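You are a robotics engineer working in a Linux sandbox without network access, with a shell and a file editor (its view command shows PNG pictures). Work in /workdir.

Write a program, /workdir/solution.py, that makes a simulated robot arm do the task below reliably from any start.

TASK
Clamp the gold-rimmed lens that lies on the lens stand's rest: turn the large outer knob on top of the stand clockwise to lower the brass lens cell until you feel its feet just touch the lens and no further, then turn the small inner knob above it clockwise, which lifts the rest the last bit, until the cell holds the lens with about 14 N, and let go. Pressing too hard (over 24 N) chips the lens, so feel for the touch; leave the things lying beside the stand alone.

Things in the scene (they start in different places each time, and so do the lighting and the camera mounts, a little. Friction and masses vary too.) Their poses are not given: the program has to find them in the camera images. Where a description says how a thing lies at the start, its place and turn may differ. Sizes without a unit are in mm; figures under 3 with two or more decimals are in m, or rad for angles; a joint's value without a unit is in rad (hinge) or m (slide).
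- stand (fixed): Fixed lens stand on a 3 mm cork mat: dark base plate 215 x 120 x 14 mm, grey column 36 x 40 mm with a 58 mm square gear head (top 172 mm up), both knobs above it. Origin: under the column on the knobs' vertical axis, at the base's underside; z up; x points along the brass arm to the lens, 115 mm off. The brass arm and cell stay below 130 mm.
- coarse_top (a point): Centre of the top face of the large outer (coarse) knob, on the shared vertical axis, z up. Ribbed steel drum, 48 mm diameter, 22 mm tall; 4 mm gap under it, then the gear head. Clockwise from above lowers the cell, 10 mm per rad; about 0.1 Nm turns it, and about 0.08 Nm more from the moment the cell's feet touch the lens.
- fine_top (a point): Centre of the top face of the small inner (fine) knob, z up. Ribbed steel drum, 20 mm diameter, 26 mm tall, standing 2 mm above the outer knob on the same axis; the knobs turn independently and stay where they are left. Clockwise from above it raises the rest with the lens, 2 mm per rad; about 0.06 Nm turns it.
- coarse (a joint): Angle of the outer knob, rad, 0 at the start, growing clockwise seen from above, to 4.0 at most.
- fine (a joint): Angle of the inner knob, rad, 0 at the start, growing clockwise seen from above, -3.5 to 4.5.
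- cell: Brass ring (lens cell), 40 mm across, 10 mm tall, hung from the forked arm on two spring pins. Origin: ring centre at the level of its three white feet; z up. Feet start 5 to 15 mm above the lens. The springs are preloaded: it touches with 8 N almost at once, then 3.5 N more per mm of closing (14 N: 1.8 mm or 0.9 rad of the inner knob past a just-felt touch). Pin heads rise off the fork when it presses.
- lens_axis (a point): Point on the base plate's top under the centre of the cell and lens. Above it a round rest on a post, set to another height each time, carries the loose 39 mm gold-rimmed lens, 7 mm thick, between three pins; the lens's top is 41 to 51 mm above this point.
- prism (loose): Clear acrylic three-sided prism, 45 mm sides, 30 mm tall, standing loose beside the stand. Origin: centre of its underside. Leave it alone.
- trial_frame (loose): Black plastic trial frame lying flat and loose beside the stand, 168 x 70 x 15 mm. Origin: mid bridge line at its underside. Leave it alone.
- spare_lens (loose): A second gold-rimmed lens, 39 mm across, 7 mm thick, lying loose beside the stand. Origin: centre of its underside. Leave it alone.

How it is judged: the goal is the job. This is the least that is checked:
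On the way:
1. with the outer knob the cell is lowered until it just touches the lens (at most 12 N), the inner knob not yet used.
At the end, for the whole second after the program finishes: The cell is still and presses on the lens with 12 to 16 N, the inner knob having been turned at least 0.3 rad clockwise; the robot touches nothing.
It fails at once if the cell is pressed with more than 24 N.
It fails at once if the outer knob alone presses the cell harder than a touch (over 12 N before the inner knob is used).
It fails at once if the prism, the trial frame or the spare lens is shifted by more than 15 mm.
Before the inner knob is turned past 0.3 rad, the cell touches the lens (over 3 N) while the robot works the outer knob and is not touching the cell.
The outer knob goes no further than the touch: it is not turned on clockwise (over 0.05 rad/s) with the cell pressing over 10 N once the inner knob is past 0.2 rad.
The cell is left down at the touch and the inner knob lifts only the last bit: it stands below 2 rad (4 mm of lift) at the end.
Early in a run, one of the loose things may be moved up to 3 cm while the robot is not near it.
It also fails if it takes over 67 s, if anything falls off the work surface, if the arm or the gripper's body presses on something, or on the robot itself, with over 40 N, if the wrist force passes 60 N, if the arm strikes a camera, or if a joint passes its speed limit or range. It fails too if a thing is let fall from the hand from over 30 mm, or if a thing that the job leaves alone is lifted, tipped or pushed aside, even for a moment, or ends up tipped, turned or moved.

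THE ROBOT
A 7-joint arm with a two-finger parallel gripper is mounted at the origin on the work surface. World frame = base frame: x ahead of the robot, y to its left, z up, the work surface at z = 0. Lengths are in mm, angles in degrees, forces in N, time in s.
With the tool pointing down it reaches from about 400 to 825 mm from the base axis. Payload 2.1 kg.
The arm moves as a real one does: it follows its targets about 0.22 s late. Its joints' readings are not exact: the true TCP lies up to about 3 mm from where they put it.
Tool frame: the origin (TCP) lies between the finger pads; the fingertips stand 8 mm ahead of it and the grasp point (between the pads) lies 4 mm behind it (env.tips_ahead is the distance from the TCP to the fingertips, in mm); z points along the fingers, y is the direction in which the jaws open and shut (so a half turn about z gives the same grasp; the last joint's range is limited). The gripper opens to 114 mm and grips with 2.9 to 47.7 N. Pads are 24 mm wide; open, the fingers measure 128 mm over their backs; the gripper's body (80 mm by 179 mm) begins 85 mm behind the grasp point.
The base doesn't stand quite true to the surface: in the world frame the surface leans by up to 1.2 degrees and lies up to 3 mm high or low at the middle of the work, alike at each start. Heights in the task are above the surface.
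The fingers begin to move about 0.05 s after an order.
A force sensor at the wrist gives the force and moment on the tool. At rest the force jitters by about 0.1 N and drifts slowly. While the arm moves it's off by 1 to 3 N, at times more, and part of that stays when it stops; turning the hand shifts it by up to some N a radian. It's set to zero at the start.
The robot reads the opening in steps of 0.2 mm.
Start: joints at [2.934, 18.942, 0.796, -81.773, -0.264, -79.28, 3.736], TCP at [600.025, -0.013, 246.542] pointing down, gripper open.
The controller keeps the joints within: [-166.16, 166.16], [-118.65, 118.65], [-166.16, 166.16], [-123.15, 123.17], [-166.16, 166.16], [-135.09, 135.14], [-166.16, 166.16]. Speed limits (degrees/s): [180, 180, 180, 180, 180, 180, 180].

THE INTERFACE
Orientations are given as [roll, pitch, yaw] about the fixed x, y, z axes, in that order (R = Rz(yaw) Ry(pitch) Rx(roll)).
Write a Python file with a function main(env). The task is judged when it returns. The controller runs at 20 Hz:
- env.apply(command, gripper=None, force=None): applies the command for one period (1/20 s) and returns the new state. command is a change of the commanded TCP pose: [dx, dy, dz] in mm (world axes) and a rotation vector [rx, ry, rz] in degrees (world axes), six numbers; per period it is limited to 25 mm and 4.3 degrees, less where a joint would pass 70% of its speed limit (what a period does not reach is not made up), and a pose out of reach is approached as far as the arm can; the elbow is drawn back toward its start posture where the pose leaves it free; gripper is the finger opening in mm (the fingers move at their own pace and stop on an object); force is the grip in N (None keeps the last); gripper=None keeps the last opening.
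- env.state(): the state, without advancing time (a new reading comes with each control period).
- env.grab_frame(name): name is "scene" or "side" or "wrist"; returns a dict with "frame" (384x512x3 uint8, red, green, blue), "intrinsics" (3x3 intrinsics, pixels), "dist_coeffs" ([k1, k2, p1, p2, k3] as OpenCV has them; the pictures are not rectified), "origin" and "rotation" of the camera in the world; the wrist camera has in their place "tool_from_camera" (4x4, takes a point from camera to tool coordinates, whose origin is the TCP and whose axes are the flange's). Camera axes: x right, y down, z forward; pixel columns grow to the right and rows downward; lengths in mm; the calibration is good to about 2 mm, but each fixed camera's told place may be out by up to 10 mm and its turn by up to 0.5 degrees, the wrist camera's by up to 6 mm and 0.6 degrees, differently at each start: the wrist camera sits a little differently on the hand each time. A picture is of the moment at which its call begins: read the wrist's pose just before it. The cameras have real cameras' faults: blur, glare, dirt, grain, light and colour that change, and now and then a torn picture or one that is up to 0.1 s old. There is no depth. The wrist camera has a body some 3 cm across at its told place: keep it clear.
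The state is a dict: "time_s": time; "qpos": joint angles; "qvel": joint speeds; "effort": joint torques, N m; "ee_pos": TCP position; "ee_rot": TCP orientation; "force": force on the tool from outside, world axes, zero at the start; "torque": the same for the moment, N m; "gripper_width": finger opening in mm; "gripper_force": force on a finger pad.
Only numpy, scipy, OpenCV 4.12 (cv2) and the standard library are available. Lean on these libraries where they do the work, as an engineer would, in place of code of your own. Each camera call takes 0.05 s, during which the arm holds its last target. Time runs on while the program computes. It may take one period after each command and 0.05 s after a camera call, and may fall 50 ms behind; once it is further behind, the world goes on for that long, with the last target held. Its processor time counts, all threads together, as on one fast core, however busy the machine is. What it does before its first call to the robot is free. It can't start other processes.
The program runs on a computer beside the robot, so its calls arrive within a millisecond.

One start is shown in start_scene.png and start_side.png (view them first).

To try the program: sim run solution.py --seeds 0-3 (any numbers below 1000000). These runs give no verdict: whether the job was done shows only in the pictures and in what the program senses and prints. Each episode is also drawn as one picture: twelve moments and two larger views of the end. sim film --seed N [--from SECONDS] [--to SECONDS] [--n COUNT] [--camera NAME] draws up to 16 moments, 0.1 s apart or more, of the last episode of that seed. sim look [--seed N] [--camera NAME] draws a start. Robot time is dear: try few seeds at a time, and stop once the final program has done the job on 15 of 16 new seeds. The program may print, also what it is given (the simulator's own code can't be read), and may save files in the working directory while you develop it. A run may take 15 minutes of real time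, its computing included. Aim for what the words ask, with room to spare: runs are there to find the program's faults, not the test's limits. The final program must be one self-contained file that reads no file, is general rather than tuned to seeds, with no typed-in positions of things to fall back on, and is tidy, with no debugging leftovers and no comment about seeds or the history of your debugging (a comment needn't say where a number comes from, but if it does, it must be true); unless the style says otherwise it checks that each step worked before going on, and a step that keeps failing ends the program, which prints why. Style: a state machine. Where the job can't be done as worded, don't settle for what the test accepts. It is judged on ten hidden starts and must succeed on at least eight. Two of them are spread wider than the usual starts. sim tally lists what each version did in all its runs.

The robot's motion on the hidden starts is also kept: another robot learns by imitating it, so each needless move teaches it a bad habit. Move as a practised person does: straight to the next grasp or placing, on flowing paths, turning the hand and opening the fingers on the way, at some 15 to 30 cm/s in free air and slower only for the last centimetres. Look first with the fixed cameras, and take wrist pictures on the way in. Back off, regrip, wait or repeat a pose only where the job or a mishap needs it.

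View /workdir/start_scene.png

View /workdir/start_side.png

```bash
cd /workdir; ls -la; sim --help; sim run --help; sim look --help; sim film --help; nproc; python3 -c "import cv2,scipy,numpy;print(cv2.__version__,scipy.__version__,numpy.__version__)"; python3 -c "import matplotlib"
```

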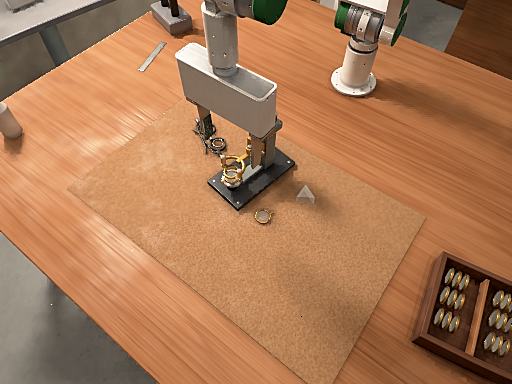

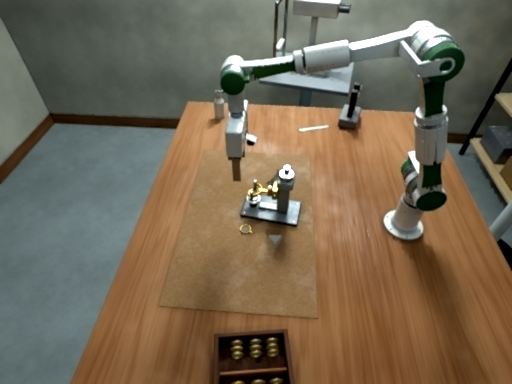

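```text
total 552
drwxr-xr-x  3 agent agent   4096 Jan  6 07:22 .
drwxr-xr-x 23 root  root    4096 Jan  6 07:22 ..
drwxr-xr-x  2 agent agent   4096 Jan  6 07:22 pics
-rw-r--r--  1 agent agent 317431 Jan  1  1970 start_scene.png
-rw-r--r--  1 agent agent 233060 Jan  1  1970 start_side.png
usage: sim [-h] {run,look,film,tally} ...

positional arguments:
  {run,look,film,tally}

options:
  -h, --help            show this help message and exit
usage: sim run [-h] [--seeds SEEDS] [--film] program

positional arguments:
  program

options:
  -h, --help     show this help message and exit
  --seeds SEEDS
  --film
usage: sim look [-h] [--seed SEED] [--camera CAMERA]

options:
  -h, --help       show this help message and exit
  --seed SEED
  --camera CAMERA
usage: sim film [-h] [--seed SEED] [--from START] [--to STOP] [--n N]
                [--camera CAMERA]

options:
  -h, --help       show this help message and exit
  --seed SEED
  --from START
  --to STOP
  --n N
  --camera CAMERA
4
4.12.0 1.16.1 2.3.5
Traceback (most recent call last):
  File "<string>", line 1, in <module>
    import matplotlib
ModuleNotFoundError: No module named 'matplotlib'
```

```bash
cd /workdir; for s in 0 1 2 3; do for c in scene side wrist; do sim look --seed $s --camera $c; done; done; ls pics
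```

```text
picture: /workdir/pics/look_1.png
picture: /workdir/pics/look_2.png
picture: /workdir/pics/look_3.png
picture: /workdir/pics/look_4.png
picture: /workdir/pics/look_5.png
picture: /workdir/pics/look_6.png
picture: /workdir/pics/look_7.png
picture: /workdir/pics/look_8.png
picture: /workdir/pics/look_9.png
picture: /workdir/pics/look_10.png
picture: /workdir/pics/look_11.png
picture: /workdir/pics/look_12.png
look_1.png
look_10.png
look_11.png
look_12.png
look_2.png
look_3.png
look_4.png
look_5.png
look_6.png
look_7.png
look_8.png
look_9.png
```

```bash
cd /workdir; python3 -c "
import cv2,numpy as np
I=[cv2.imread(f'pics/look_{i}.png') for i in range(1,13)]
print(I[0].shape)
cv2.imwrite('m.png',np.vstack([np.hstack(I[3*k:3*k+3]) for k in range(4)]))"
```

View /workdir/m.png

```text
(384, 512, 3)
```

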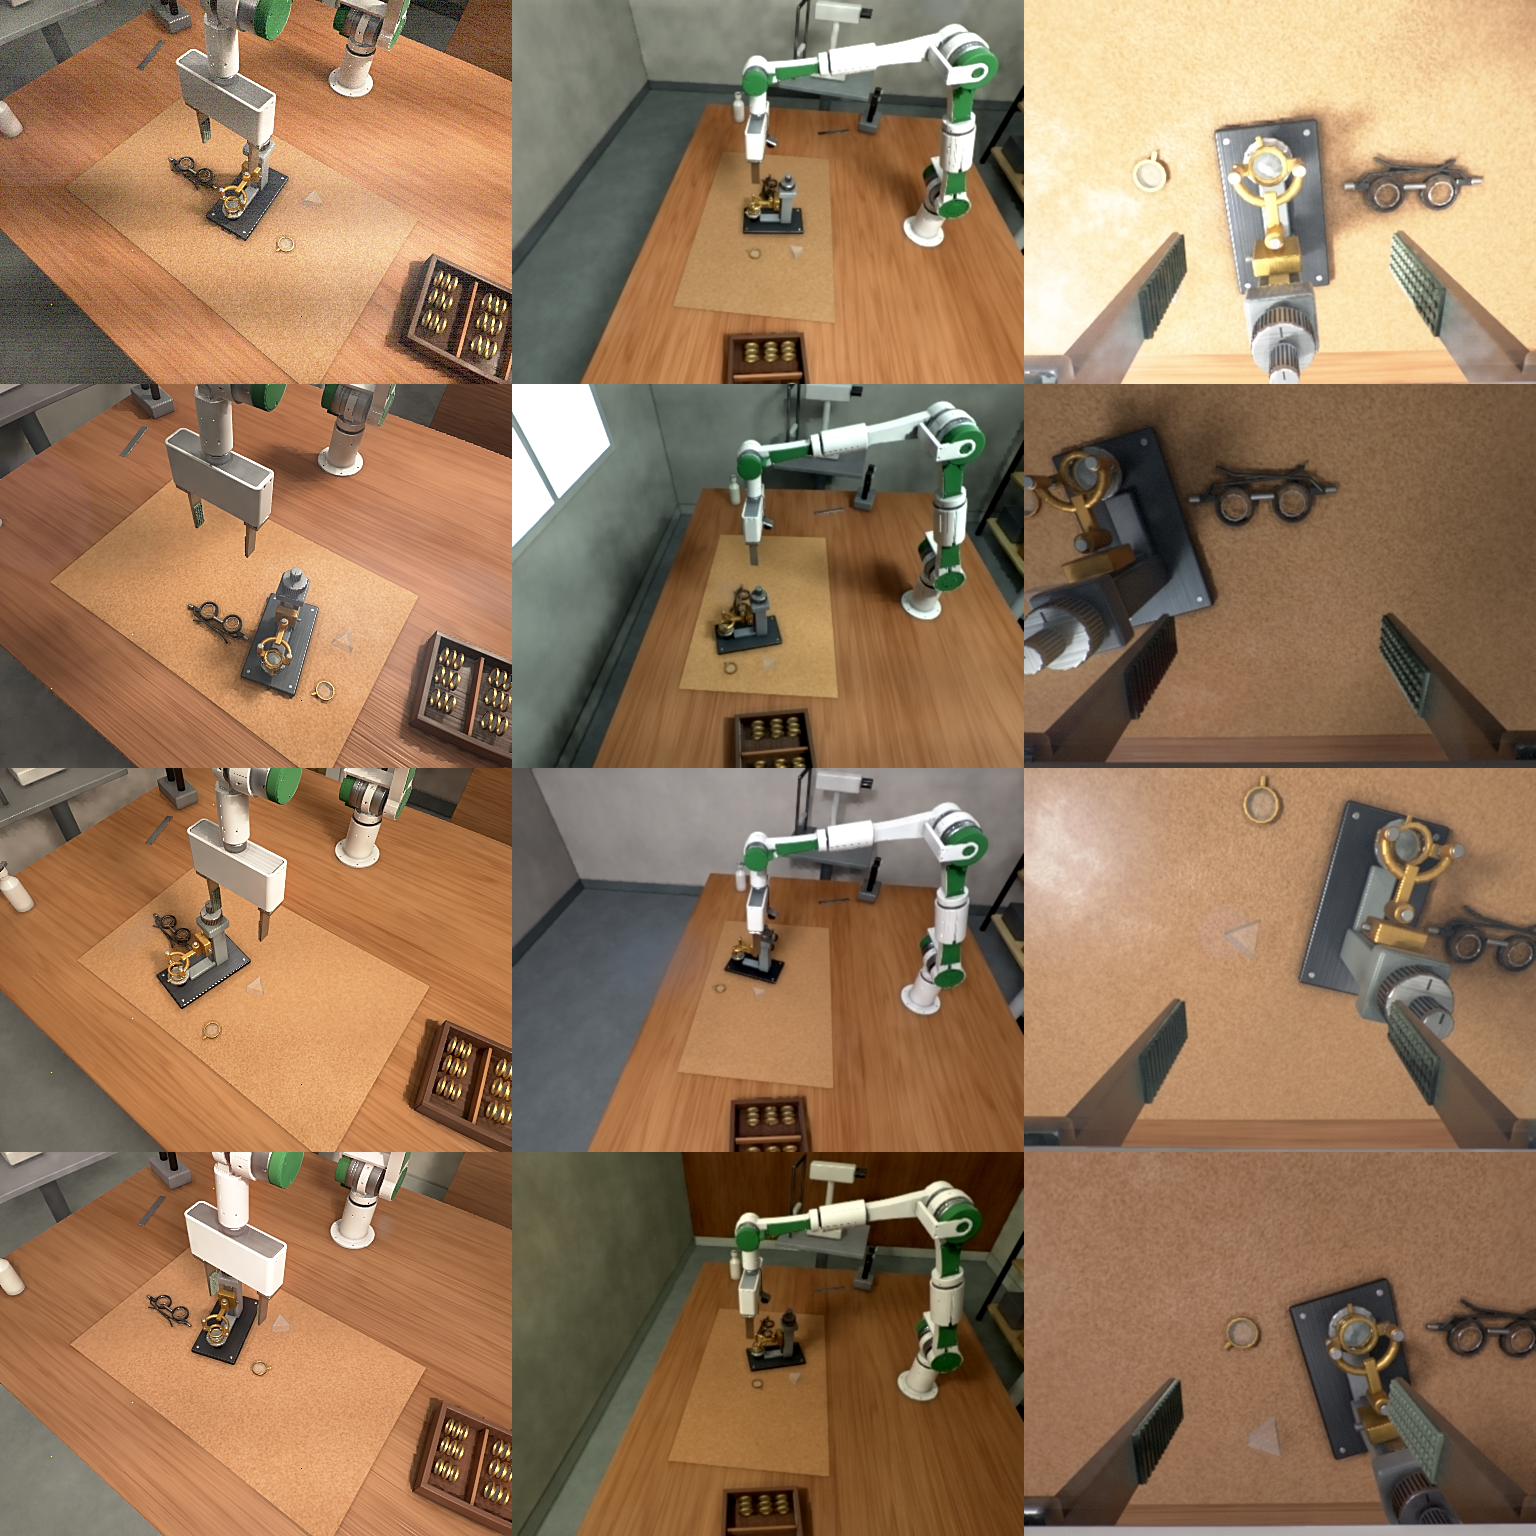

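```bash
cd /workdir; mkdir -p data; cat > grab.py <<'E'
import pickle,time,numpy as np
def main(env):
    d={'state':env.state()}
    for c in ('scene','side','wrist'): d[c]=env.grab_frame(c)
    pickle.dump(d,open('data/s_%d.pkl'%(time.time()*1000),'wb'))
    print({k:v for k,v in d['state'].items()}, env.tips_ahead, [a for a in dir(env) if a[0]!='_'])
    for c in ('scene','side','wrist'): print(c,{k:np.round(v,3).tolist() for k,v in d[c].items() if k!='frame'})
E
time sim run grab.py --seeds 0-1; ls data
```

```text
seed 0: ran (1.45 s)
  peaks (forces smoothed over 0.04 s; joint_speed as a share of its limit): {'wrist_N': 0.7, 'joint_speed': 0.01}
  printed:
    {'time_s': 0.0, 'qpos': array([ 3.02795307e+00,  1.89418636e+01,  1.00878236e+00, -8.20172900e+01,
            2.13621557e-02, -7.90846858e+01,  3.83401111e+00]), 'qvel': array([-2.83462014e-02, -5.01985778e-02,  3.33581014e-06, -4.34904930e-02,
            3.20862049e-01,  9.50497474e-02,  2.43425569e-01]), 'effort': array([-4.46417111e-01, -2.37272877e+01, -1.17581745e+00,  1.00717304e+01,
           -4.18779773e-01, -1.13517420e-02,  3.41349353e-03]), 'ee_pos': array([599.45792924,   4.63575883, 244.36301545]), 'ee_rot': array([-1.79655113e+02,  6.43411217e-02,  1.44366067e-01]), 'force': array([0., 0., 0.]), 'torque': array([-0.00172107, -0.00111325, -0.00258876]), 'gripper_force': 0.0, 'gripper_width': 113.55999999999999} 8.0 ['Unreachable', 'apply', 'grab_frame', 'state', 'tips_ahead']
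    scene {'intrinsics': [[379.12, 0.0, 252.14], [0.0, 379.12, 172.94], [0.0, 0.0, 1.0]], 'dist_coeffs': [0.16, -0.22, 0.0, 0.0, 0.0], 'origin': [942.311, 315.581, 859.793], 'rotation': [-145.579, -1.48, 127.859]}
    side {'intrinsics': [[341.269, 0.0, 255.5], [0.0, 341.269, 191.5], [0.0, 0.0, 1.0]], 'dist_coeffs': [-0.05, 0.06, 0.0, 0.0, 0.0], 'origin': [493.458, 820.338, 955.869], 'rotation': [-135.154, -1.103, -174.066]}
    wrist {'intrinsics': [[345.92, 0.0, 256.3], [0.0, 345.76, 191.82], [0.0, 0.0, 1.0]], 'dist_coeffs': [-0.028, 0.018, 0.0, 0.0, 0.0], 'tool_from_camera': [[-0.002, -0.964, -0.267, 80.055], [1.0, -0.002, -0.0, -1.972], [-0.0, -0.267, 0.964, -172.458], [0.0, 0.0, 0.0, 1.0]]}
seed 1: ran (1.45 s)
  peaks (forces smoothed over 0.04 s; joint_speed as a share of its limit): {'wrist_N': 0.7, 'joint_speed': 0.01}
  printed:
    {'time_s': 0.0, 'qpos': array([ 3.02835660e+00,  1.89422334e+01,  1.00821960e+00, -8.20176917e+01,
            2.14761480e-02, -7.90836185e+01,  3.83321351e+00]), 'qvel': array([-0.02308046, -0.03682548,  0.06870515, -0.01233863,  0.3253822 ,
            0.06771644,  0.25374211]), 'effort': array([-4.45900550e-01, -2.37234440e+01, -1.17396964e+00,  1.00763059e+01,
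           -4.15355853e-01, -9.87549140e-03,  3.35331150e-03]), 'ee_pos': array([599.46070597,   4.63537774, 244.35627125]), 'ee_rot': array([-1.79655157e+02,  6.40399039e-02,  1.45008994e-01]), 'force': array([0., 0., 0.]), 'torque': array([ 0.00255461, -0.00584484,  0.00172925]), 'gripper_force': 0.0, 'gripper_width': 113.55999999999999} 8.0 ['Unreachable', 'apply', 'grab_frame', 'state', 'tips_ahead']
    scene {'intrinsics': [[379.12, 0.0, 252.14], [0.0, 379.12, 172.94], [0.0, 0.0, 1.0]], 'dist_coeffs': [0.16, -0.22, 0.0, 0.0, 0.0], 'origin': [946.699, 296.053, 817.237], 'rotation': [-145.309, -1.278, 124.766]}
    side {'intrinsics': [[341.269, 0.0, 255.5], [0.0, 341.269, 191.5], [0.0, 0.0, 1.0]], 'dist_coeffs': [-0.05, 0.06, 0.0, 0.0, 0.0], 'origin': [493.185, 833.997, 971.003], 'rotation': [-135.413, 0.686, -176.143]}
    wrist {'intrinsics': [[345.92, 0.0, 256.3], [0.0, 345.76, 191.82], [0.0, 0.0, 1.0]], 'dist_coeffs': [-0.028, 0.018, 0.0, 0.0, 0.0], 'tool_from_camera': [[-0.002, -0.964, -0.267, 80.054], [1.0, -0.002, -0.0, -1.963], [-0.0, -0.267, 0.964, -172.456], [0.0, 0.0, 0.0, 1.0]]}
2 run
s_1799220220803.pkl
s_1799220221444.pkl

real	0m7.569s
user	0m0.054s
sys	0m0.009s
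```

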